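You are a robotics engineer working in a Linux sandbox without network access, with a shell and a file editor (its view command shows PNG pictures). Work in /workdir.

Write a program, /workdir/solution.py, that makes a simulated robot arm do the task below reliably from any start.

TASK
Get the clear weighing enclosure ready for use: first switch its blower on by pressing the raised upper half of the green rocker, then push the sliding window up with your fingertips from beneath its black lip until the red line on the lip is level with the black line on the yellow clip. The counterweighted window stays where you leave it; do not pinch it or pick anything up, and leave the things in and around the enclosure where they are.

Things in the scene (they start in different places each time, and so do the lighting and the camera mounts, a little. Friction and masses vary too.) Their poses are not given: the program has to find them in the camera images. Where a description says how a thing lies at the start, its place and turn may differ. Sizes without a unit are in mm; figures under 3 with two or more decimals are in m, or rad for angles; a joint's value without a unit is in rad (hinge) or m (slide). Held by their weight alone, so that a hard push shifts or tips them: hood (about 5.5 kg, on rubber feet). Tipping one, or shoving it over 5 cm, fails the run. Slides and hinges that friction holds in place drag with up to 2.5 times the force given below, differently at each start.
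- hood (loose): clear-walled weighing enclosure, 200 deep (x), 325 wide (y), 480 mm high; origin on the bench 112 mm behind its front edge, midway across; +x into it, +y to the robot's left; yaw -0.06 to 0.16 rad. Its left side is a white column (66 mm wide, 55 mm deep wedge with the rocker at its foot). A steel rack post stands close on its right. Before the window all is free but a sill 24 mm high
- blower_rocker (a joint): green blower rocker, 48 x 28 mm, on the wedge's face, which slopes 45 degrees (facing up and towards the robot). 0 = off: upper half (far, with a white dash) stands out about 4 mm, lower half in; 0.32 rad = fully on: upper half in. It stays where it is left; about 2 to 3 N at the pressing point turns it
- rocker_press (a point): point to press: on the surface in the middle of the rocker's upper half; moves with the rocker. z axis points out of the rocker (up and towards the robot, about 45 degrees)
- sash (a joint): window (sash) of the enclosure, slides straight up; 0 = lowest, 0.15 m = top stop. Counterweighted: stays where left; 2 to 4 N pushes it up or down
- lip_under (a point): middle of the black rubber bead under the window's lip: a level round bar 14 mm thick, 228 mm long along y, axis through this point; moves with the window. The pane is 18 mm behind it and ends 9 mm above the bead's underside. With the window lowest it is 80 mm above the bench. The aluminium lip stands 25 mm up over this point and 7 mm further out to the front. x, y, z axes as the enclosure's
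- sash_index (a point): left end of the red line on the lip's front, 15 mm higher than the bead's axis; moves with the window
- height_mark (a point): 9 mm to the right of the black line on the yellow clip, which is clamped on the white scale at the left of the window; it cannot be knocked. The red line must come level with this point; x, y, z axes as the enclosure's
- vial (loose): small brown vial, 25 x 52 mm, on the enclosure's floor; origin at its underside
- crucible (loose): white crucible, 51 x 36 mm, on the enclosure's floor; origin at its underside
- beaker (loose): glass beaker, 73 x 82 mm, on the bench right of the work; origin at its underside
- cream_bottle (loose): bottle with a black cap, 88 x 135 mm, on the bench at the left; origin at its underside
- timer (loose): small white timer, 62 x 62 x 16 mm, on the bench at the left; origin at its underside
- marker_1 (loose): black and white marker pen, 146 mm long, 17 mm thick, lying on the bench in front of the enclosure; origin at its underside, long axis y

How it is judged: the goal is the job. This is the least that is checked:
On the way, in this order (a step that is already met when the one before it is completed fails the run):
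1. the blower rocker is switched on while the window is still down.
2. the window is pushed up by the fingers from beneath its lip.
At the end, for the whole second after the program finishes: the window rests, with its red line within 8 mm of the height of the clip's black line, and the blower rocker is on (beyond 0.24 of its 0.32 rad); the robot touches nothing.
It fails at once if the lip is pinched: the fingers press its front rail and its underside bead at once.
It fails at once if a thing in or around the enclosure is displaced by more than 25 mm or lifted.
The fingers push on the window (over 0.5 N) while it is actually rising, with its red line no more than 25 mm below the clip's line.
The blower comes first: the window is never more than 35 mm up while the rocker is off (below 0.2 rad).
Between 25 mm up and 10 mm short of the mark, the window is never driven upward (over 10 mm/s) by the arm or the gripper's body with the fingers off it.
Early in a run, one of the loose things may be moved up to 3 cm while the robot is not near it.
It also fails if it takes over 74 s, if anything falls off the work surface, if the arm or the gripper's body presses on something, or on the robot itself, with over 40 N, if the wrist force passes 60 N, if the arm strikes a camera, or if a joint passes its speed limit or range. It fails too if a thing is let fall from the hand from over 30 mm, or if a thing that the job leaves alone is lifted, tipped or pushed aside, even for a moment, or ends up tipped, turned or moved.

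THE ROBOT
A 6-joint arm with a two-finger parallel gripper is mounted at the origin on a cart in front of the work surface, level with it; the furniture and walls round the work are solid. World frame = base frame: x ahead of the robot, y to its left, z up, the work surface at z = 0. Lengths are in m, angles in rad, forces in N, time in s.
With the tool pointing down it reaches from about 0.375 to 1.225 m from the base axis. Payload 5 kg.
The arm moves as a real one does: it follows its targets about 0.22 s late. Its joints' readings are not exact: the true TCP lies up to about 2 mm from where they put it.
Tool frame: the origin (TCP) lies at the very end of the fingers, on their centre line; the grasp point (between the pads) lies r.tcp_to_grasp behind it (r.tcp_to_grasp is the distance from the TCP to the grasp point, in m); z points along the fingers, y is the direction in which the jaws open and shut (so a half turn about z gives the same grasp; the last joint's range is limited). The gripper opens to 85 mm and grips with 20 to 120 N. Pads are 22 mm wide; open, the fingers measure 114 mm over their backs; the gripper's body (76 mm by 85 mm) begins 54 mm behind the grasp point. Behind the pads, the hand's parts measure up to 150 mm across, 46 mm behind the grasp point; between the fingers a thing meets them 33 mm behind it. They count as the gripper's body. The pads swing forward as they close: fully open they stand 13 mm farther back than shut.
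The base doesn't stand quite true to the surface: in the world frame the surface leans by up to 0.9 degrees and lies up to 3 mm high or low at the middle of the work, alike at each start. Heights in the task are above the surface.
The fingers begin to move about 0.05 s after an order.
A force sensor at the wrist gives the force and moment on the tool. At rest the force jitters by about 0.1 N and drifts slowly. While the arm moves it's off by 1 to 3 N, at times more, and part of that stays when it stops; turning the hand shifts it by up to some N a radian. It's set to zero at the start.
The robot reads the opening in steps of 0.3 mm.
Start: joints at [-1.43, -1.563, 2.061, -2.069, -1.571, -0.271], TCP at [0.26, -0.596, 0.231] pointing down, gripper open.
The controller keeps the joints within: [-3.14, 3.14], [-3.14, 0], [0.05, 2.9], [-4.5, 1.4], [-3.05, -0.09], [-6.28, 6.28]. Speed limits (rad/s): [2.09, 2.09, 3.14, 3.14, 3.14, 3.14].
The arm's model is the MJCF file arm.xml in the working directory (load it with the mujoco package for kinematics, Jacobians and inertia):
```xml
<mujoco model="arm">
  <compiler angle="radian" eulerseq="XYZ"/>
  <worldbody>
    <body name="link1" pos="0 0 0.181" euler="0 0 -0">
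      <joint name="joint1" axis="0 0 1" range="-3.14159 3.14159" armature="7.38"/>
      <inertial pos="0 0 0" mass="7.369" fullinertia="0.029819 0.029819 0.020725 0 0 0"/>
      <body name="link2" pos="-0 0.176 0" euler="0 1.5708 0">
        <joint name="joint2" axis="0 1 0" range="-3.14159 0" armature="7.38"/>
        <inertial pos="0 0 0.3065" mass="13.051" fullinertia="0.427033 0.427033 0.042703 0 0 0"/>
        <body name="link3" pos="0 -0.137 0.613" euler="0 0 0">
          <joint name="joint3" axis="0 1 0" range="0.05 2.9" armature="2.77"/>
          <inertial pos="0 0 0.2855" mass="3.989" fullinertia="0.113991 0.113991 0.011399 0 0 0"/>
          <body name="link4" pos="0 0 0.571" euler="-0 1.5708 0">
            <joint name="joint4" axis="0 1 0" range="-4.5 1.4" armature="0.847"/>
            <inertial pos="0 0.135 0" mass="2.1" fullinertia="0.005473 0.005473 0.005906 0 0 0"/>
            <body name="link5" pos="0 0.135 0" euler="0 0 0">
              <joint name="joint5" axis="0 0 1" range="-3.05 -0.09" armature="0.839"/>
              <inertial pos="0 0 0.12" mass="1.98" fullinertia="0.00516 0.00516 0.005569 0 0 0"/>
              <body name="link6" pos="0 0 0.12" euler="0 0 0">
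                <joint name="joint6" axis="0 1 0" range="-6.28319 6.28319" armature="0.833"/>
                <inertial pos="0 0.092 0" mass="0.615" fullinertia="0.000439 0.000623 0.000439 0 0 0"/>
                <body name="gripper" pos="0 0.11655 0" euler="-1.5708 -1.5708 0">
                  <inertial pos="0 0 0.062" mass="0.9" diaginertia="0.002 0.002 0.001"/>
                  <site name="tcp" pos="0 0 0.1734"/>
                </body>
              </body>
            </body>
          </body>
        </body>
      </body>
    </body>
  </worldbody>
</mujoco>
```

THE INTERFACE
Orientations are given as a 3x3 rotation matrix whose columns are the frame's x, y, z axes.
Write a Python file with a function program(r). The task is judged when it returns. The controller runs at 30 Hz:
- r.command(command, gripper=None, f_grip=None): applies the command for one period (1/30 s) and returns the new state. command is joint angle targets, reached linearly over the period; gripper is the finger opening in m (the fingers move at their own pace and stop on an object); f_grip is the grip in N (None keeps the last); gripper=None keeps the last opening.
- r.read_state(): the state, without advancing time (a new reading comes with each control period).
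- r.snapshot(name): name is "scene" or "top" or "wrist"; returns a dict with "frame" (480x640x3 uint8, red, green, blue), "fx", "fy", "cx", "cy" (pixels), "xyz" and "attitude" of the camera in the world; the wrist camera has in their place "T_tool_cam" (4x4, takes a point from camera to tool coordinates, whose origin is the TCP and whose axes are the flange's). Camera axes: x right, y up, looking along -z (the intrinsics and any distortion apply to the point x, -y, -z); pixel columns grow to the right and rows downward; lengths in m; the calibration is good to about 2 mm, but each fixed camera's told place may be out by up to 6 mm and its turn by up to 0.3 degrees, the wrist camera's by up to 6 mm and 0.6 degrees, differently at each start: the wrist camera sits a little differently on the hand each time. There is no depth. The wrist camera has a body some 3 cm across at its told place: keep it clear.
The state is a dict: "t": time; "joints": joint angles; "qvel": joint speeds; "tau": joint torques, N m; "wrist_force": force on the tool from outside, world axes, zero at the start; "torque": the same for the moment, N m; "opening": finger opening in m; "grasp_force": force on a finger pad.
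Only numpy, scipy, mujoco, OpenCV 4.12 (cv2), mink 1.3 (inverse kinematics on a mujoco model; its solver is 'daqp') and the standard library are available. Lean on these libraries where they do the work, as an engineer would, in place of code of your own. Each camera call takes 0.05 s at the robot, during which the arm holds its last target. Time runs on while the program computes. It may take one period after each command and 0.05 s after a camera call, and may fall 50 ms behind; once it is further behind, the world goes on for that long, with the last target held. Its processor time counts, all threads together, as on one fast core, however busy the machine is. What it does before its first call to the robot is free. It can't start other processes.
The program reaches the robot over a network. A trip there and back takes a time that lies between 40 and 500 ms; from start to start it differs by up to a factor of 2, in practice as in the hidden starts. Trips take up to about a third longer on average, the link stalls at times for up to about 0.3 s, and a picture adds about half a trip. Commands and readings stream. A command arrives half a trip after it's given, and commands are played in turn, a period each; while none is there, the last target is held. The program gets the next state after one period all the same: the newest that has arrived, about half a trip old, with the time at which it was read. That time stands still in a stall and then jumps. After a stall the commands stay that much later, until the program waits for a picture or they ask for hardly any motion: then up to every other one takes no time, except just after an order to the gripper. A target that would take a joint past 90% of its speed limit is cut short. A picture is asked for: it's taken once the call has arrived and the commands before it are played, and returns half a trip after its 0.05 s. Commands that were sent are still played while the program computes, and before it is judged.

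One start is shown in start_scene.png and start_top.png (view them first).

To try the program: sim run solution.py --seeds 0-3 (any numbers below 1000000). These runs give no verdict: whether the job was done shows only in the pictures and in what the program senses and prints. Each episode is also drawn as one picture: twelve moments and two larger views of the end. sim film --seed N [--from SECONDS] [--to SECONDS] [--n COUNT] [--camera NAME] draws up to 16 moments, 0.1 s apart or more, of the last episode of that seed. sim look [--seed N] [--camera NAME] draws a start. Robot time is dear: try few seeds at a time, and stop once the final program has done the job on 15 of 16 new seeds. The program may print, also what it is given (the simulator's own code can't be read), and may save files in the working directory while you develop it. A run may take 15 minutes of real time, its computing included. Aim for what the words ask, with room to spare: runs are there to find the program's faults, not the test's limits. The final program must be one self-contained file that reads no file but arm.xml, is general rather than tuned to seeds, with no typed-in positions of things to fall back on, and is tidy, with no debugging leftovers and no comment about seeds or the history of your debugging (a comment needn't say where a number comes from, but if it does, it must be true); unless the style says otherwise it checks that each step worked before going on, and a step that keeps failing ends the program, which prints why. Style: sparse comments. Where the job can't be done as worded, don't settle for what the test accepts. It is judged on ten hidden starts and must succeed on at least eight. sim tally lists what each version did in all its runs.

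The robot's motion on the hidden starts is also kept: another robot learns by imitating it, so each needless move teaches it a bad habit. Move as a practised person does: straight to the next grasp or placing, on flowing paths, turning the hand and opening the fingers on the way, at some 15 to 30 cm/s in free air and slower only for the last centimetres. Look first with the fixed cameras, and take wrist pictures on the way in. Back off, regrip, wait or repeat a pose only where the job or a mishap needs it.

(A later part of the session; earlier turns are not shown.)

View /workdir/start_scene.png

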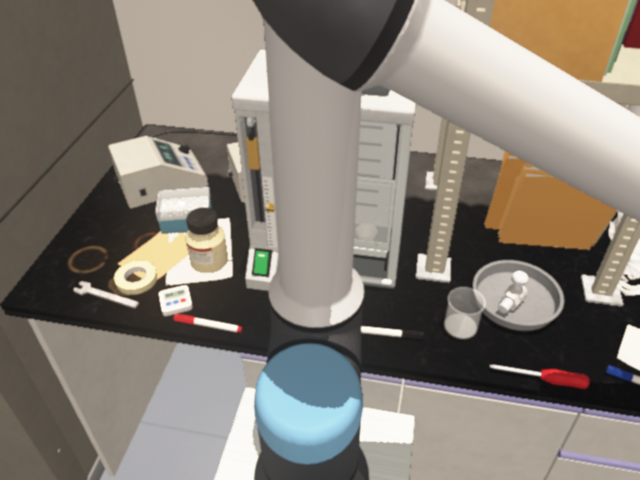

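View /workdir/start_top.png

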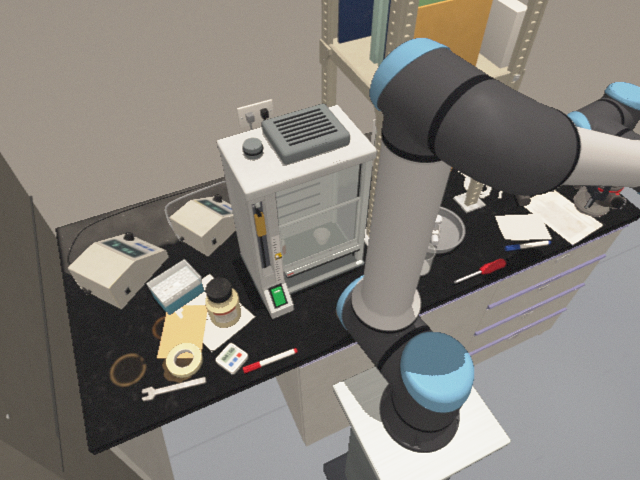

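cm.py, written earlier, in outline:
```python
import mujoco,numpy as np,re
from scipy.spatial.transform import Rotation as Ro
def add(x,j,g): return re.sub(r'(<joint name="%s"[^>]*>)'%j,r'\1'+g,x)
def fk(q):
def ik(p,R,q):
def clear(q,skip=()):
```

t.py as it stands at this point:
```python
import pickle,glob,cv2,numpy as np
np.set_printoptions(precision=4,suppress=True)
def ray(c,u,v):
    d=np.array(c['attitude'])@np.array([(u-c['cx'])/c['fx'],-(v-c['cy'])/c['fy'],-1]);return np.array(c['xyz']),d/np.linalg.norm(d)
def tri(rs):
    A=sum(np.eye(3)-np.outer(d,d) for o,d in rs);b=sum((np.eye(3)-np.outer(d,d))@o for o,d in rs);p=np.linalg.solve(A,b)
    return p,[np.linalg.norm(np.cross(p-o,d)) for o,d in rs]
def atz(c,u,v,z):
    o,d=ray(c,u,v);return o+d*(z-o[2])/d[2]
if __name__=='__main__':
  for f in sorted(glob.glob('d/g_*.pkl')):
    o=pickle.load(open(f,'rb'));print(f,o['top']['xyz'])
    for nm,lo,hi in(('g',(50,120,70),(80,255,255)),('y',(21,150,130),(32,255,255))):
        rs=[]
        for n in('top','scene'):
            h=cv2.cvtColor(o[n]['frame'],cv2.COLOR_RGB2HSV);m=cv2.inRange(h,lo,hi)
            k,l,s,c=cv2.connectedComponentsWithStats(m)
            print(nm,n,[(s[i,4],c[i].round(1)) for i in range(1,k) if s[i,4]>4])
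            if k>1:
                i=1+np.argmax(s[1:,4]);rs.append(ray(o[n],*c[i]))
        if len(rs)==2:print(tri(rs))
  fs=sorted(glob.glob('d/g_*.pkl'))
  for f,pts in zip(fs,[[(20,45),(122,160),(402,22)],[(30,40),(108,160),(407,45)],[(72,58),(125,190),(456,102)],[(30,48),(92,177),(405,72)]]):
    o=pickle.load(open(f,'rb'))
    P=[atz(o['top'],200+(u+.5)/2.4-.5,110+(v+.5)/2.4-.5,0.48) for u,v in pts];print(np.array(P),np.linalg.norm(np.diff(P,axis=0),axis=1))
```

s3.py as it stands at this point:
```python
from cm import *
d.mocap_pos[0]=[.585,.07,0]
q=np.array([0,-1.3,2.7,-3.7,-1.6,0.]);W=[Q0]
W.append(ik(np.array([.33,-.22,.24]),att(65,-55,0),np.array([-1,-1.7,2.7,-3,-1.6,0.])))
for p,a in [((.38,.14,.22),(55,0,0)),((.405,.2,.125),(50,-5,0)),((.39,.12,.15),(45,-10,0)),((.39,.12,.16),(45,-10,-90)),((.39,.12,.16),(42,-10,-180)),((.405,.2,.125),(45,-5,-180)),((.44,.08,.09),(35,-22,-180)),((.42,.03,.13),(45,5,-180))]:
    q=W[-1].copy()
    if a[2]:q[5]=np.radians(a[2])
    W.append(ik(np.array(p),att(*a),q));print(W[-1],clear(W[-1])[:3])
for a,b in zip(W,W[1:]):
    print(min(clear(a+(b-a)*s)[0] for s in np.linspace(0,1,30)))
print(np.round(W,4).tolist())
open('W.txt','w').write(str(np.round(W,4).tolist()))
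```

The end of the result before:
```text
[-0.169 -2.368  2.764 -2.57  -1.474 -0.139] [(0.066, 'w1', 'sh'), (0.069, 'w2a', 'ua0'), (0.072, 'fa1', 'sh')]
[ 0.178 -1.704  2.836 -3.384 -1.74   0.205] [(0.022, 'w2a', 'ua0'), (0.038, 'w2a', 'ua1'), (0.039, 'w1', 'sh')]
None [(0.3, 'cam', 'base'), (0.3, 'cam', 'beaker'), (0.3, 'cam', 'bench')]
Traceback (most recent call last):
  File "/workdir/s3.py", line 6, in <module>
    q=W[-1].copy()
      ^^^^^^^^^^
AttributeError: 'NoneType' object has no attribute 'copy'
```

```bash
cd /workdir; cat > s4.py <<'E'
from cm import *
d.mocap_pos[0]=[1,.07,0]
for y in(0.05,0.1,.2):
 for z in(0.06,.12,.2):
  for pitch in(35,40,45,55,65):
   o=[]
   for yaw in(0,-10,-20,-30,-40):
    q=np.array([0,-1.1,2.6,-4,-1.8,0.]);last=None
    for X in np.arange(.54,.25,-.005):
        q=ik(np.array([X,y,z]),att(pitch,yaw),q)
        if q is None or q[2]>2.87 or q[3]<-4.46:break
        fk(q)
        if min(mujoco.mj_geomDistance(m,d,m.geom(a).id,m.geom(b).id,.3,None) for a,b in(('w2a','ua0'),('w1','sh'),('w2a','bench'),('w1','base')))<.012:break
        last=X
    o.append('%.3f'%last if last else '  -  ')
   print(y,z,pitch,*o)
E
python s4.py
```

```text
0.05 0.06 35 0.525 0.525 0.495 0.445 0.410
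0.05 0.06 40 0.520 0.505 0.480 0.450 0.415
0.05 0.06 45 0.510 0.500 0.475 0.450 0.420
0.05 0.06 55 0.485 0.475 0.455 0.435 0.410
0.05 0.06 65 0.430 0.425 0.415 0.400 0.380
0.05 0.12 35 0.530 0.515 0.485 0.450 0.415
0.05 0.12 40 0.520 0.505 0.480 0.450 0.415
0.05 0.12 45 0.510 0.495 0.470 0.445 0.410
0.05 0.12 55 0.455 0.450 0.430 0.405 0.375
0.05 0.12 65 0.370 0.370 0.355 0.340 0.315
0.05 0.2 35 0.515 0.500 0.470 0.435 0.390
0.05 0.2 40 0.495 0.480 0.455 0.415 0.365
0.05 0.2 45 0.455 0.445 0.425 0.385 0.325
0.05 0.2 55 0.340 0.325 0.300 0.260 0.250
0.05 0.2 65 0.290 0.285 0.265 0.250 0.250
0.1 0.06 35 0.520 0.505 0.460 0.410 0.370
0.1 0.06 40 0.505 0.485 0.455 0.420 0.380
0.1 0.06 45 0.495 0.480 0.450 0.420 0.385
0.1 0.06 55 0.470 0.455 0.435 0.410 0.375
0.1 0.06 65 0.420 0.410 0.395 0.375 0.345
0.1 0.12 35 0.515 0.490 0.460 0.415 0.375
0.1 0.12 40 0.505 0.485 0.455 0.420 0.375
0.1 0.12 45 0.495 0.475 0.445 0.410 0.365
0.1 0.12 55 0.445 0.430 0.405 0.375 0.325
0.1 0.12 65 0.360 0.350 0.330 0.305 0.265
0.1 0.2 35 0.500 0.475 0.440 0.390 0.315
0.1 0.2 40 0.480 0.455 0.420 0.370 0.250
0.1 0.2 45 0.445 0.425 0.390 0.325 0.250
0.1 0.2 55 0.315 0.285 0.250 0.250 0.250
0.1 0.2 65 0.270 0.250 0.250 0.250 0.250
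0.2 0.06 35 0.465 0.400 0.345 0.300 0.250
0.2 0.06 40 0.445 0.405 0.360 0.310 0.250
0.2 0.06 45 0.440 0.405 0.365 0.315 0.250
0.2 0.06 55 0.415 0.390 0.350 0.300 0.250
0.2 0.06 65 0.365 0.340 0.310 0.260 0.250
0.2 0.12 35 0.455 0.410 0.355 0.275 0.250
0.2 0.12 40 0.445 0.405 0.355 0.250 0.250
0.2 0.12 45 0.435 0.395 0.345 0.250 0.250
0.2 0.12 55 0.385 0.350 0.285 0.250 0.250
0.2 0.12 65 0.285 0.250 0.250 0.250 0.250
0.2 0.2 35 0.435 0.385 0.285 0.250 0.250
0.2 0.2 40 0.410 0.355 0.250 0.250 0.250
0.2 0.2 45 0.370 0.295 0.250 0.250 0.250
0.2 0.2 55 0.250 0.250 0.250 0.250 0.250
0.2 0.2 65 0.250 0.250 0.250 0.250 0.250
```

```bash
cd /workdir; python -c "
import cv2;print(cv2.imread('pics/look_1.png').shape)"; time sim look --seed 6 --camera top
cat > t3.py <<'E'
from t import *
fs=sorted(glob.glob('d/g_*.pkl'))
for f,a,b in ((fs[2],(228,385),(108,387)),(fs[3],(199,362),(101,368))):
    o=pickle.load(open(f,'rb'))
    print(tri([ray(o['top'],200+(a[0]+.5)/2.4-.5,110+(a[1]+.5)/2.4-.5),ray(o['scene'],220+(b[0]+.5)/2.4-.5,80+(b[1]+.5)/2.4-.5)]))
E
python t3.py
```

View /workdir/pics/look_1.png

```text
(480, 640, 3)
picture: /workdir/pics/look_2.png
(array([0.4346, 0.1695, 0.1089]), [np.float64(0.0017728995286752825), np.float64(0.001772899528675392)])
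(array([0.4594, 0.1811, 0.113 ]), [np.float64(0.005616773362352328), np.float64(0.005616773362352403)])

real	0m4.568s
user	0m0.021s
sys	0m0.015s
```

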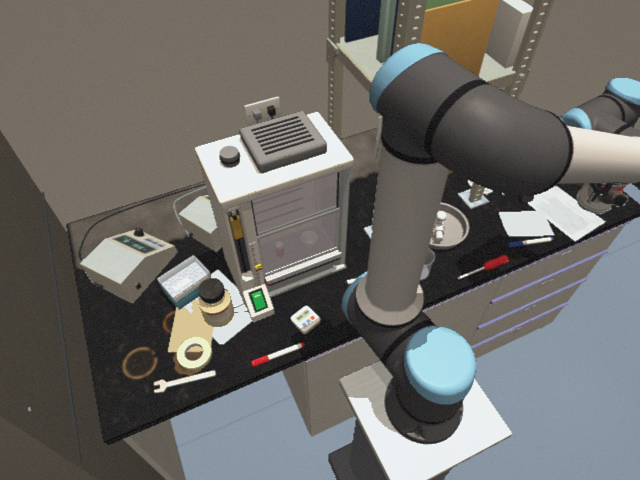

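```bash
cd /workdir; mkdir -p L; for s in $(seq 0 35); do p=$(sim look --seed $s --camera top | awk '{print $2}'); cp $p L/top_$s.png; done
cat > rng.py <<'E'
from t import *
fs=sorted(glob.glob('d/g_*.pkl'));ref=pickle.load(open(fs[2],'rb'))['top']
K=np.array([[ref['fx'],0,ref['cx']],[0,ref['fy'],ref['cy']],[0,0,1]])
# rectify to bench plane and register
def Hb(c):
    R=np.diag([1,-1,-1.])@np.array(c['attitude']).T;t=-R@np.array(c['xyz']);return K@np.c_[R[:,:2],t]
sift=cv2.SIFT_create(contrastThreshold=.02)
def feat(im):
    g=cv2.resize(cv2.cvtColor(im,cv2.COLOR_RGB2GRAY),None,fx=2,fy=2);k,d=sift.detectAndCompute(g,None);return np.array([p.pt for p in k])/2-.25,d
p0,d0=feat(ref['frame']);P0=np.array([atz(ref,*p,0.005) for p in p0])
ok=(P0[:,0]>.22)&(P0[:,0]<.55)&((P0[:,1]>.22)&(P0[:,1]<.75)|(P0[:,1]<-.27)&(P0[:,1]>-.85))
cams={};tiles=[]
for s in range(36):
    im=cv2.imread(f'L/top_{s}.png')[...,::-1].copy();p,d=feat(im)
    mm=[a for a,b in cv2.BFMatcher().knnMatch(d0[ok],d,k=2) if a.distance<.8*b.distance]
    A=P0[ok][[a.queryIdx for a in mm]];B=p[[a.trainIdx for a in mm]]
    _,rv,tv,inl=cv2.solvePnPRansac(A,B,K,None,reprojectionError=1.2,iterationsCount=1000)
    R=cv2.Rodrigues(rv)[0];c=dict(ref,frame=im,xyz=(-R.T@tv)[:,0],attitude=(np.diag([1,-1,-1.])@R).T);cams[s]=c
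    h=cv2.cvtColor(im,cv2.COLOR_RGB2HSV);k,l,st,ce=cv2.connectedComponentsWithStats(cv2.inRange(h,(50,120,70),(80,255,255)));i=1+np.argmax(st[1:,4])
    print(s,len(inl),c['xyz'],atz(c,*ce[i],.06),st[i,4])
    tiles.append(im[90:360,180:400])
pickle.dump(cams,open('cams.pkl','wb'))
cv2.imwrite('a.png',np.vstack([np.hstack(tiles[i:i+9]) for i in range(0,36,9)])[...,::-1])
E
python rng.py
```

View /workdir/a.png

```text
0 141 [-0.2655  0.4024  1.1735] [0.4183 0.2166 0.06  ] 185
1 36 [-0.2744  0.4017  1.1575] [0.4425 0.1744 0.06  ] 163
2 21 [-0.3131  0.4039  1.166 ] [0.4467 0.2226 0.06  ] 176
3 41 [-0.297   0.3722  1.1785] [0.4634 0.1975 0.06  ] 183
4 40 [-0.2863  0.3941  1.1539] [0.4607 0.1863 0.06  ] 179
5 34 [-0.334   0.4004  1.168 ] [0.4259 0.2715 0.06  ] 184
6 23 [-0.3171  0.3696  1.1739] [0.4411 0.1763 0.06  ] 152
7 45 [-0.2767  0.4088  1.1493] [0.4256 0.2283 0.06  ] 189
8 38 [-0.3118  0.4033  1.172 ] [0.4236 0.2431 0.06  ] 190
9 40 [-0.3801  0.3911  1.1419] [0.4266 0.1805 0.06  ] 165
10 40 [-0.3244  0.3948  1.1737] [0.4504 0.2025 0.06  ] 147
11 29 [-0.3216  0.3809  1.1452] [0.4152 0.207  0.06  ] 187
12 27 [-0.2876  0.3727  1.2008] [0.4337 0.2516 0.06  ] 184
13 26 [-0.2925  0.3538  1.1692] [0.4761 0.1813 0.06  ] 163
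14 33 [-0.3061  0.3742  1.1548] [0.4143 0.2145 0.06  ] 184
15 29 [-0.3197  0.382   1.1428] [0.4223 0.1944 0.06  ] 172
16 33 [-0.3406  0.3821  1.17  ] [0.4463 0.1995 0.06  ] 158
17 21 [-0.3343  0.3922  1.1266] [0.459 0.194 0.06 ] 149
18 35 [-0.3087  0.3834  1.1839] [0.4139 0.2031 0.06  ] 183
19 51 [-0.2903  0.3744  1.1958] [0.4563 0.2118 0.06  ] 150
20 22 [-0.3733  0.4099  1.1202] [0.4412 0.2202 0.06  ] 188
21 26 [-0.3683  0.3977  1.1285] [0.4848 0.1633 0.06  ] 129
22 49 [-0.2746  0.3848  1.192 ] [0.3832 0.2226 0.06  ] 188
23 29 [-0.3863  0.4059  1.1304] [0.4057 0.2131 0.06  ] 179
24 23 [-0.2928  0.3852  1.1556] [0.4609 0.2017 0.06  ] 173
25 10 [-0.1436  0.4231  1.1472] [0.4147 0.2169 0.06  ] 130
26 31 [-0.3024  0.3591  1.1775] [0.4693 0.1527 0.06  ] 155
27 29 [-0.2966  0.3794  1.1924] [0.4524 0.1971 0.06  ] 158
28 40 [-0.3261  0.389   1.1469] [0.4012 0.2155 0.06  ] 178
29 29 [-0.3021  0.3796  1.1719] [0.4466 0.1765 0.06  ] 177
30 25 [-0.3234  0.3865  1.1847] [0.4326 0.1544 0.06  ] 153
31 46 [-0.3101  0.4039  1.182 ] [0.4034 0.1796 0.06  ] 150
32 41 [-0.2879  0.3903  1.1801] [0.4611 0.1578 0.06  ] 171
33 28 [-0.3221  0.3732  1.1529] [0.462  0.2171 0.06  ] 183
34 35 [-0.3028  0.3871  1.1558] [0.3968 0.1813 0.06  ] 154
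35 29 [-0.2693  0.3928  1.1773] [0.3745 0.2391 0.06  ] 150
```

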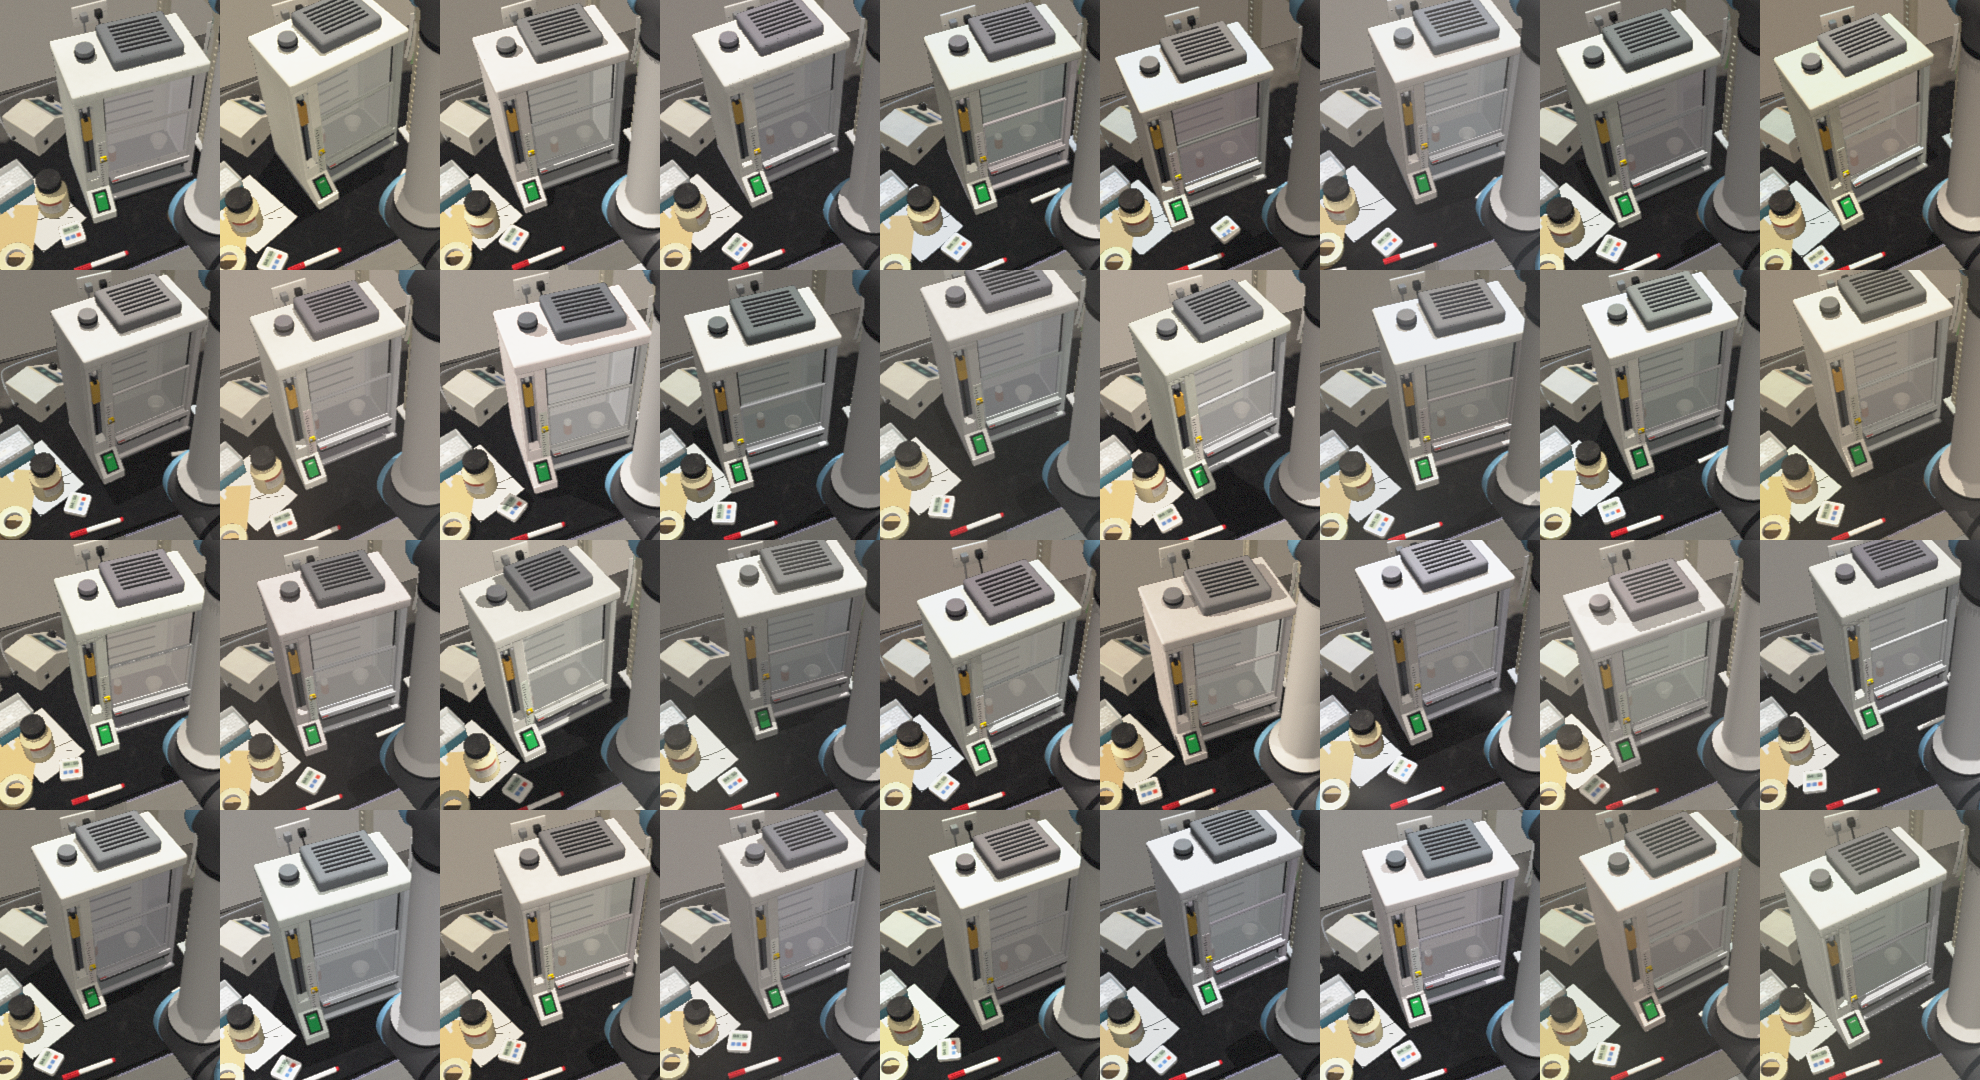

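```bash
cd /workdir; cat > s3.py <<'E'
from cm import *
d.mocap_pos[0]=[.585,.07,0]
W=[Q0]
W.append(ik(np.array([.33,-.25,.24]),att(68,-45,0),np.array([-1,-1.7,2.7,-3,-1.6,0.])))
for p,a in [((.38,.14,.22),(55,0,0)),((.405,.2,.125),(52,-12,0)),((.38,.2,.17),(45,-20,-180)),((.405,.2,.125),(48,-12,-180)),((.41,.14,.12),(38,-28,-180)),((.44,.09,.09),(37,-30,-180)),((.41,.08,.2),(50,-15,-180)),((.42,-.02,.2),(50,20,-180)),((.43,-.02,.13),(30,45,-180)),((.43,.0,.12),(22,48,-180))]:
    q=W[-1].copy()
    if a[2] and len(W)==4:q[5]=np.radians(-a[2])
    W.append(ik(np.array(p),att(*a),q));print(W[-1],clear(W[-1])[:3])
for a,b in zip(W,W[1:]):
    print(min(clear(a+(b-a)*s)[0] for s in np.linspace(0,1,30)))
open('W.txt','w').write(str(np.round(W,4).tolist()))
E
python s3.py
```

```text
[-0.169 -2.368  2.764 -2.57  -1.474 -0.139] [(0.066, 'w1', 'sh'), (0.069, 'w2a', 'ua0'), (0.072, 'fa1', 'sh')]
[ 0.246 -1.713  2.792 -3.262 -1.845  0.368] [(0.047, 'w2a', 'ua0'), (0.061, 'w2a', 'ua1'), (0.064, 'w1', 'sh')]
[ 0.407 -1.795  2.775 -3.18  -2.077  3.729] [(0.057, 'w2a', 'ua0'), (0.069, 'w2a', 'ua1'), (0.072, 'w1', 'sh')]
[ 0.271 -1.639  2.815 -3.42  -1.885  3.511] [(0.035, 'w2a', 'ua0'), (0.051, 'w2a', 'ua1'), (0.053, 'w1', 'sh')]
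[ 0.302 -1.393  2.832 -3.743 -2.166  3.699] [(0.029, 'w2a', 'ua0'), (0.047, 'w2a', 'ua1'), (0.051, 'w1', 'sh')]
[ 0.126 -1.17   2.843 -4.057 -2.075  3.571] [(0.029, 'w2a', 'ua0'), (0.048, 'w1', 'sh'), (0.048, 'w1', 'ua0')]
[-0.213 -2.194  2.818 -2.893 -1.602  3.179] [(0.034, 'w2a', 'ua0'), (0.038, 'w1', 'sh'), (0.044, 'w2a', 'ua1')]
[-1.067 -2.458  2.745 -1.986 -0.883  1.772] [(0.076, 'w1', 'sh'), (0.081, 'gr', 'hood'), (0.082, 'fa1', 'sh')]
[-1.238 -1.962  2.739 -1.7   -0.678  0.8  ] [(0.026, 'cam', 'beaker'), (0.063, 'gr', 'hood'), (0.071, 'gk', 'hood')]
[-1.249 -1.828  2.742 -1.601 -0.632  0.584] [(0.01, 'cam', 'beaker'), (0.062, 'gr', 'hood'), (0.065, 'w3', 'beaker')]
(0.111, 'w3', 'fa1')
(0.036, 'cam', 'roof')
(0.047, 'w2a', 'ua0')
(0.047, 'w2a', 'ua0')
(0.035, 'w2a', 'ua0')
(0.029, 'w2a', 'ua0')
(0.029, 'w2a', 'ua0')
(0.026, 'w2a', 'ua0')
(0.034, 'w2a', 'ua0')
(0.026, 'cam', 'beaker')
(0.009, 'cam', 'beaker')
```

```bash
cd /workdir; cat > ex.py <<E
import pickle,numpy as np
W=np.array($(cat W.txt))[:-1]
def program(r):
    out=[];q=W[0]
    fixed={n:r.snapshot(n) for n in('top','scene')}
    for i,w in enumerate(W[1:]):
        n=int(30*max(1.0,abs(w-q).max()/1.1))
        for k in range(1,n+1):
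            s=k/n;r.command(q+(w-q)*s*s*(3-2*s),gripper=0.0,f_grip=40)
        q=w
        if i==0:continue
        for k in range(15):r.command(q)
        c=r.snapshot('wrist');st=r.command(q);out.append((c,st));print(st['t'],st['wrist_force'].round(1),(st['joints']-q).round(4),st['opening'],st['grasp_force'])
    pickle.dump((fixed,out),open('d/ex.pkl','wb'))
E
sim run ex.py --seeds 3; python - <<'E'
import pickle,cv2,numpy as np
f,o=pickle.load(open('/workdir/d/ex.pkl','rb'))
im=[c['frame'] if i<2 else c['frame'][::-1,::-1] for i,(c,s) in enumerate(o)]
cv2.imwrite('/workdir/a.png',np.vstack([np.hstack(im[i:i+3]) for i in(0,3,6)])[...,::-1])
E
ls -t pics | head -2
```

View /workdir/a.png

```text
seed 3: ran (20.52 s)
  peaks (forces smoothed over 0.04 s; joint_speed as a share of its limit): {'wrist_N': 2.2, 'joint_speed': 0.69}
  printed:
    3.025 [-1.5 -0.3 -0.7] [-0.0008  0.0001 -0.0001  0.0003  0.     -0.0002] 0.0 0.0
    4.7333 [-1.9  0.2 -0.5] [-0.0004 -0.0006 -0.      0.0007  0.0004 -0.0005] 0.0 0.0
    8.4667 [-1.3 -3.2 -0.3] [-0.      0.      0.     -0.      0.     -0.0007] 0.0 0.0
    10.1917 [-1.1 -2.8  0.2] [ 0.0001 -0.0001 -0.      0.0002 -0.0002  0.0002] 0.0 0.0
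    11.9083 [-1.6 -2.8 -0.3] [-0.     -0.0003 -0.      0.0004  0.0003 -0.0002] 0.0 0.0
    13.6167 [-1.7 -2.7 -0.2] [ 0.0001 -0.0002 -0.      0.0003 -0.0001  0.0001] 0.0 0.0
    15.45 [-1.2 -3.2  0. ] [ 0.0001  0.0004  0.     -0.0005 -0.0002  0.0001] 0.0 0.0
    17.4417 [-0.2 -2.2  0.3] [ 0.0005  0.0001  0.     -0.0005 -0.0004  0.0008] 0.0 0.0
    19.15 [ 0.2 -2.1 -0.1] [ 0.0001 -0.0004  0.     -0.0003 -0.0002  0.0009] 0.0 0.0
seed 3 drawn, picture: /workdir/pics/film_5_3.png
1 run
film_5_3.png
look_38.png
```

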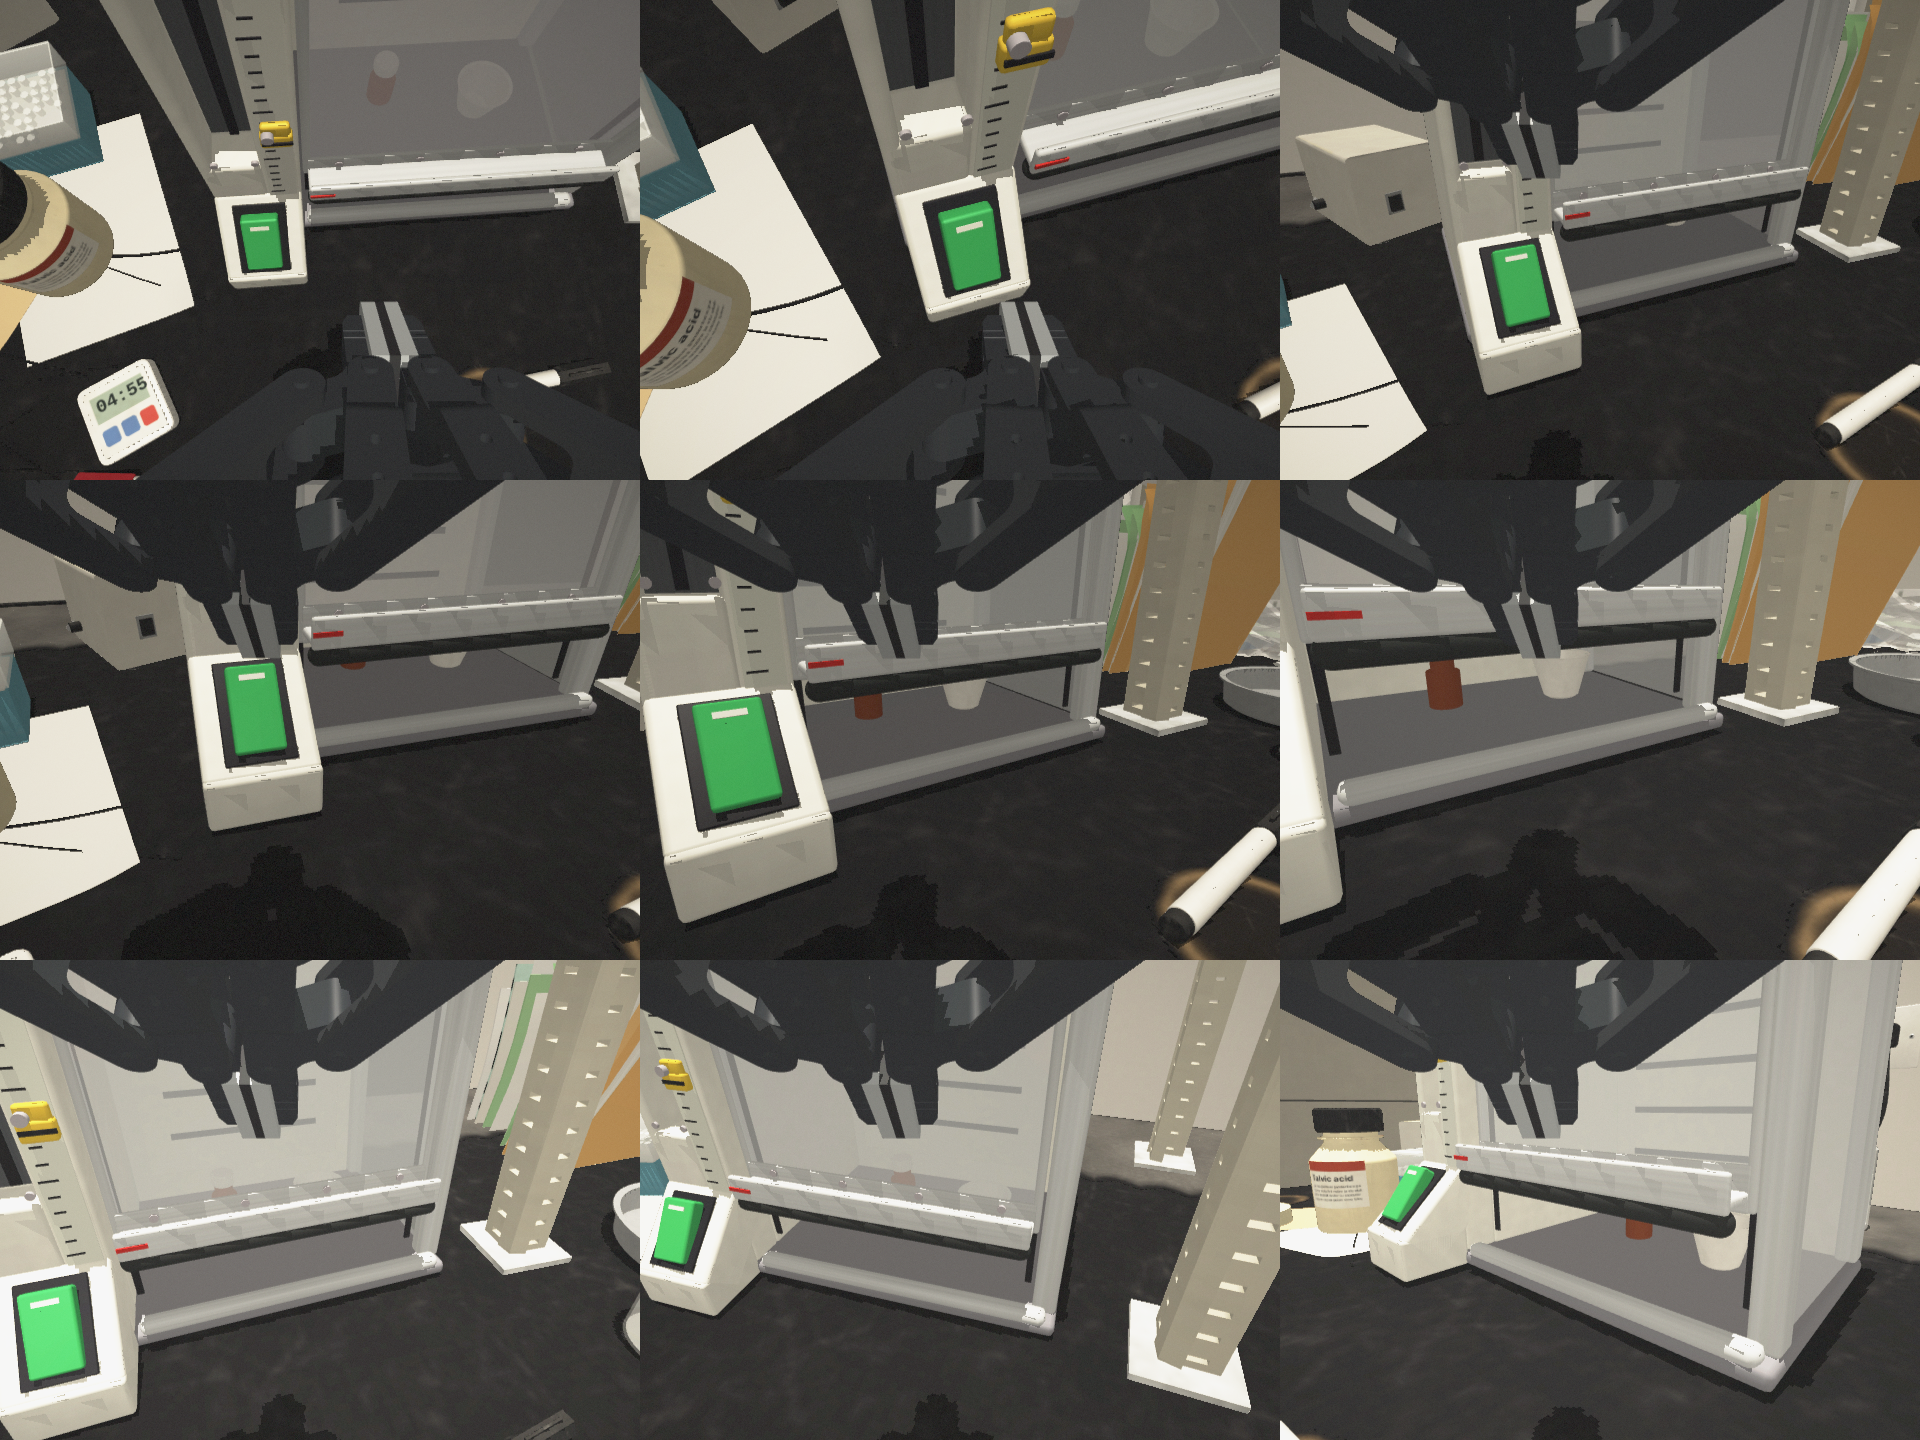

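```bash
cd /workdir; python - <<'E'
import pickle,cv2,numpy as np
f,o=pickle.load(open('/workdir/d/ex.pkl','rb'))
im=[c['frame'] if i<2 else c['frame'][::-1,::-1] for i,(c,s) in enumerate(o)]
Z=lambda i,x,y:cv2.resize((255*(im[i][y:y+160,x:x+160]/255.)**.75).astype('u1'),None,fx=4,fy=4,interpolation=cv2.INTER_CUBIC)
cv2.imwrite('b.png',np.vstack([np.hstack([Z(8,390,170),Z(7,290,220),Z(4,120,110)]),np.hstack([Z(1,320,0),Z(6,0,110),Z(0,310,270)])])[...,::-1])
E
```

View /workdir/b.png

View /workdir/pics/film_5_3.png

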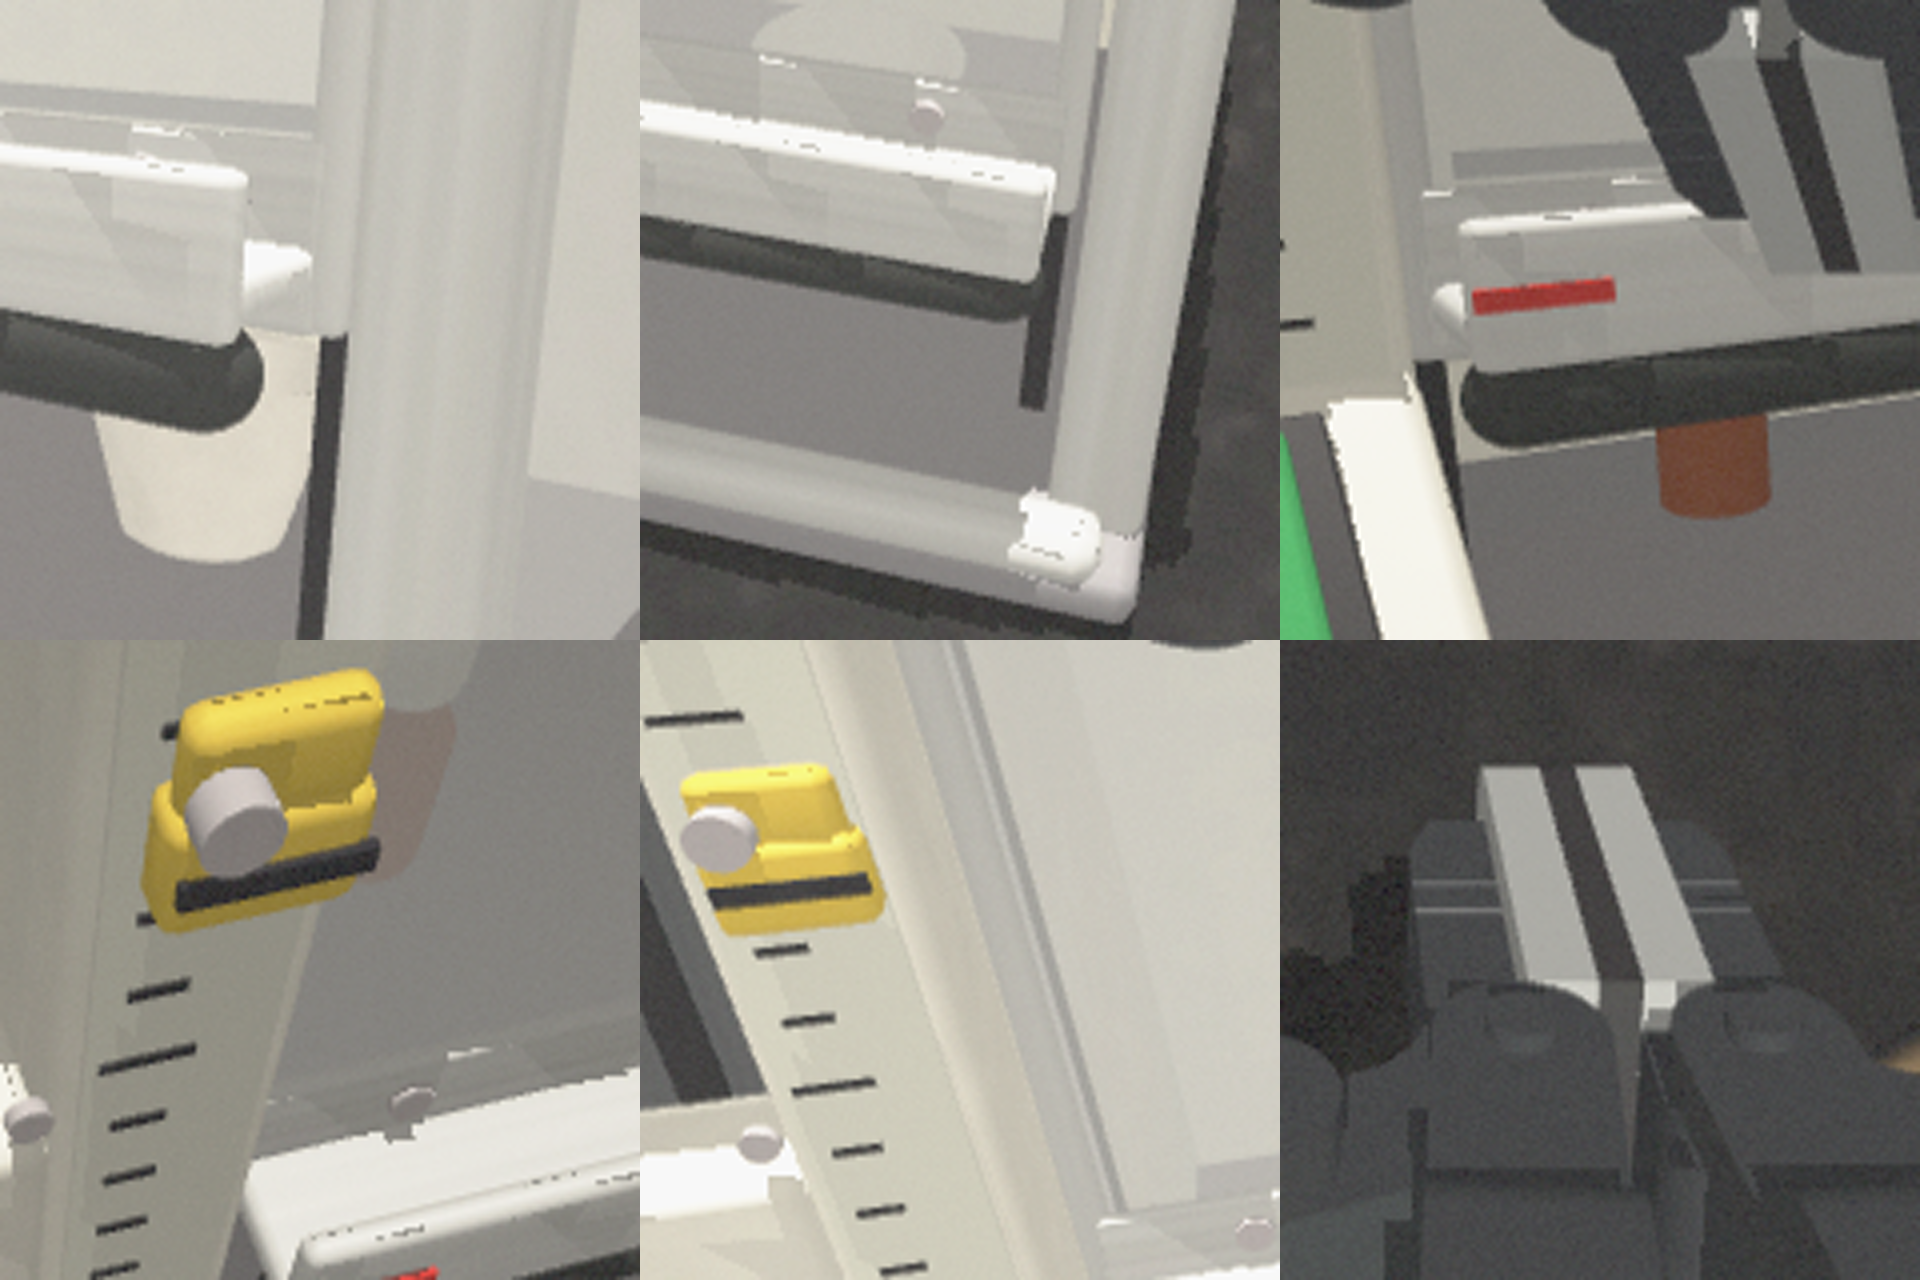

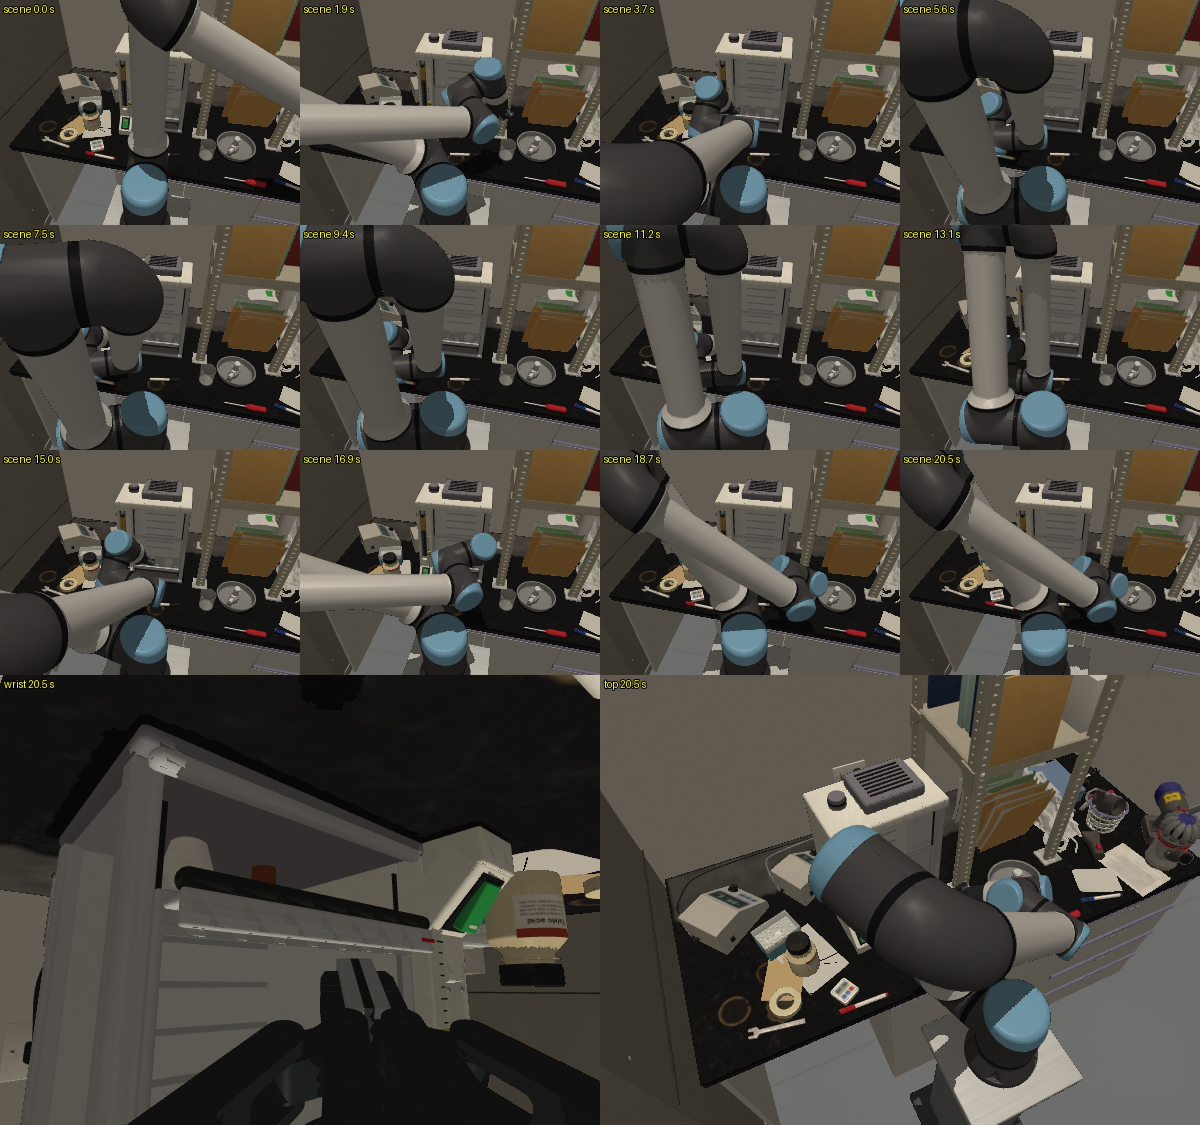

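```bash
cd /workdir; cat > ba.py <<'E'
from cm import *
import pickle,cv2
from scipy.optimize import least_squares
f,o=pickle.load(open('d/ex.pkl','rb'))
im=[c['frame'] if i<2 else c['frame'][::-1,::-1].copy() for i,(c,s) in enumerate(o)]
obs={}
def add(n,i,u,v):
    if i>=2:u,v=639-u,479-v
    obs.setdefault(n,[]).append((i,u,v))
def big(mk):
    k,l,s,c=cv2.connectedComponentsWithStats(mk.astype('u1'));return l==1+np.argmax(s[1:,4])
red={0:(322,195),1:(411,163),2:(297,216),3:(328,154),4:(186,184),5:(54,135),6:(132,288),7:(100,230),8:(181,197)}
for i,I in enumerate(im):
    F=I.astype(float);u,v=red[i];mk=np.zeros(F.shape[:2],bool);mk[v-9:v+10,max(0,u-35):u+35]=1
    b=big(mk&(F[...,0]>1.7*F[...,1]));yy,xx=np.nonzero(b);add('red',i,xx.mean(),yy.mean())
    if i!=5:
        g=big((F[...,1]>1.4*F[...,0])&(F[...,1]>1.3*F[...,2])&(F[...,1]>50));h=cv2.fillConvexPoly(np.zeros(g.shape,'u1'),cv2.convexHull(np.argwhere(g)[:,::-1].copy()),1)
        b=big(cv2.erode(h,np.ones((3,3)))&~g);yy,xx=np.nonzero(b);add('dash',i,xx.mean(),yy.mean())
zz=lambda x,y,u,v:(x+(u%640+.5)/4-.5,y+(v%640+.5)/4-.5)
add('clipline',1,*zz(320,0,279,877));add('clipline',6,*zz(0,110,789,891));add('clipline',7,35,120.5)
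add('railTR',8,*zz(390,170,243,180));add('railTR',7,*zz(290,220,1052,182));add('railTR',6,440,221);add('railTR',4,466,143);add('railTR',5,441,109);add('railTR',2,526,169)
add('railBR',8,*zz(390,170,238,346));add('railBR',7,*zz(290,220,1033,281));add('railBR',6,436,241);add('railBR',5,440,138);add('railBR',4,465,167)
add('railBL',4,*zz(120,110,1474,373));add('railBL',5,32,163);add('railBL',3,311,168);add('railBL',6,119,302)
add('beadR',8,*zz(390,170,208,376));add('beadR',7,*zz(290,220,1003,286));add('beadR',5,427,147);add('beadR',4,454,175)
add('beadL',4,*zz(120,110,1512,400));add('beadL',3,318,177)
for n,L in dict(wTL=[(0,216,198),(1,253,190),(2,178,241),(3,189,176),(4,3,220)],wTR=[(0,301,195),(1,375,176),(2,277,233),(3,301,171),(4,153,207)],wBL=[(2,203,363),(3,203,303),(4,24,376),(0,229,282)],wBR=[(2,300,333),(3,322,286),(4,193,337),(6,135,398)],wFL=[(2,207,394),(3,210,350),(4,42,442)],wFR=[(2,300,368),(3,322,330),(4,196,389)],
  bzTL=[(0,232,205),(1,284,201),(2,199,246),(3,211,179),(4,37,225)],bzTR=[(0,286,202),(1,354,184),(2,261,237),(3,282,174),(4,134,212)],bzBL=[(0,241,275),(1,306,298),(2,219,340),(3,226,290),(4,58,350)],bzBR=[(0,292,272),(1,370,279),(2,281,324),(3,299,277),(4,160,327)],
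  sillR=[(8,491,430),(7,412,375),(6,442,309),(5,442,244),(4,464,256)]).items():
    for l in L:add(n,*l)
Tt=[]
for c,s in o:
    p,R=fk(s['joints']);T=np.eye(4);T[:3,:3]=R;T[:3,3]=p;Tt.append(T)
c=o[0][0];Tc=np.array(c['T_tool_cam']);N=list(obs)
def Tcal(x):
    D=np.eye(4);D[:3,:3]=Ro.from_rotvec(x[:3]).as_matrix();D[:3,3]=x[3:6];return Tc@D
def pr(T,P):
    q=(P-T[:3,3])@T[:3,:3];return np.array([c['cx']+c['fx']*q[0]/-q[2],c['cy']-c['fy']*q[1]/-q[2]])
def res(x):
    C=Tcal(x);return np.concatenate([(pr(Tt[i]@C,x[6+3*k:9+3*k])-(u,v))*(2 if n in('red','dash') else 1) for k,n in enumerate(N) for i,u,v in obs[n]])
s=least_squares(res,np.r_[np.zeros(6),np.tile([.49,.1,.08],len(N))],loss='soft_l1');x=s.x
print(np.degrees(x[:3]),x[3:6]*1e3,np.std(s.fun));P=dict(zip(N,x[6:].reshape(-1,3)))
e=P['railBL']-P['railBR'];yaw=np.arctan2(-e[0],e[1]);print('yaw',yaw,e);Rh=Ro.from_euler('z',yaw).as_matrix();k=0
for n in N:
    L=2*len(obs[n]);print(n,P[n]*1e3,((P[n]-P['red']*[1,1,0])@Rh*1e3).round(1),abs(s.fun[k:k+L]).max().round(1));k+=L
for T in(Tc,Tcal(x)):
    print([pr(T,np.array([.011,y,0])).round(1) for y in(-.0075,0,.0075)])
def onx(u,v,X):
    T=Tcal(x);d=T[:3,:3]@[(u-c['cx'])/c['fx'],-(v-c['cy'])/c['fy'],-1];return (T[:3,3]+d*(X-T[0,3])/d[0])*1e3
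for u,v,X in[(1482,767,.011),(1631,767,.011),(1541,767,.011),(1575,767,.011),(1527,980,.011),(1712,980,.011),(1430,822,.011),(1695,822,.011),(1412,870,.011),(1520,985,.0135),(1520,985,.0195)]:print(onx(*zz(310,270,u,v),X))
for u,v in[(300,372),(490,372),(150,465),(625,420)]:print(onx(u,v,.0135))
from t import ray,tri,atz
for n in ('top','scene'):
    h=cv2.cvtColor(f[n]['frame'],cv2.COLOR_RGB2HSV);k,l,st,ce=cv2.connectedComponentsWithStats(cv2.inRange(h,(50,120,70),(80,255,255)));i=1+np.argmax(st[1:,4]);print(atz(f[n],*ce[i],.06))
E
python ba.py
```

```text
[ 0.01  -0.467 -0.062] [-1.965  1.795 -2.719] 1.56602683292709
yaw 0.07012200955345789 [-0.016  0.227  0.002]
red [483.021 157.405  97.255] [ 0.   0.  97.3] 1.9
dash [462.673 204.256  83.714] [-17.   48.2  83.7] 1.5
clipline [480.674 182.705 176.597] [ -0.6  25.4 176.6] 1.7
railTR [501.711 -59.662 103.592] [   3.4 -217.8  103.6] 2.3
railBR [500.809 -60.267  85.309] [   2.5 -218.4   85.3] 3.2
railBL [484.872 166.639  87.31 ] [ 2.5  9.1 87.3] 2.8
beadR [505.389 -54.46   79.588] [   7.5 -212.9   79.6] 1.4
beadL [485.093 162.458  83.152] [ 2.4  4.9 83.2] 0.7
wTL [488.649 237.943  88.092] [11.3 79.9 88.1] 4.5
wTR [485.208 173.662  86.283] [ 3.3 16.1 86.3] 3.6
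wBL [430.476 233.919  39.846] [-47.1  80.   39.8] 7.9
wBR [452.429 167.281  25.297] [-29.8  12.   25.3] 11.0
wFL [434.794 235.28    4.219] [-42.7  81.1   4.2] 1.0
wFR [439.17  170.59    3.215] [-42.8  16.2   3.2] 1.8
bzTL [480.259 224.737  86.688] [ 2.  67.4 86.7] 3.4
bzTR [482.601 184.562  85.727] [ 1.5 27.1 85.7] 3.0
bzBL [436.615 222.393  43.579] [-41.7  68.1  43.6] 1.4
bzBR [440.43  182.661  41.885] [-40.7  28.2  41.9] 2.4
sillR [510.385 -82.025   3.753] [  10.5 -240.8    3.8] 2.0
[array([354.4, 291.9]), array([374.4, 291.9]), array([394.4, 291.9])]
[array([356.9, 297.7]), array([377.3, 297.7]), array([397.6, 297.6])]
[11.    -6.615 -2.963]
[11.     6.853 -3.021]
[11.    -1.283 -2.986]
[11.     1.79  -2.999]
[ 11.     -6.709 -36.32 ]
[ 11.      6.524 -36.388]
[ 11.    -12.026 -13.129]
[ 11.     10.4   -13.231]
[ 11.    -14.019 -21.007]
[ 13.5   -7.83 -40.65]
[ 19.5    -9.141 -49.567]
[ 13.5   -26.661 -47.729]
[ 13.5    22.398 -47.988]
[ 13.5   -54.422 -76.595]
[ 13.5    45.358 -65.226]
[0.462  0.1981 0.06  ]
[0.4628 0.2063 0.06  ]
```

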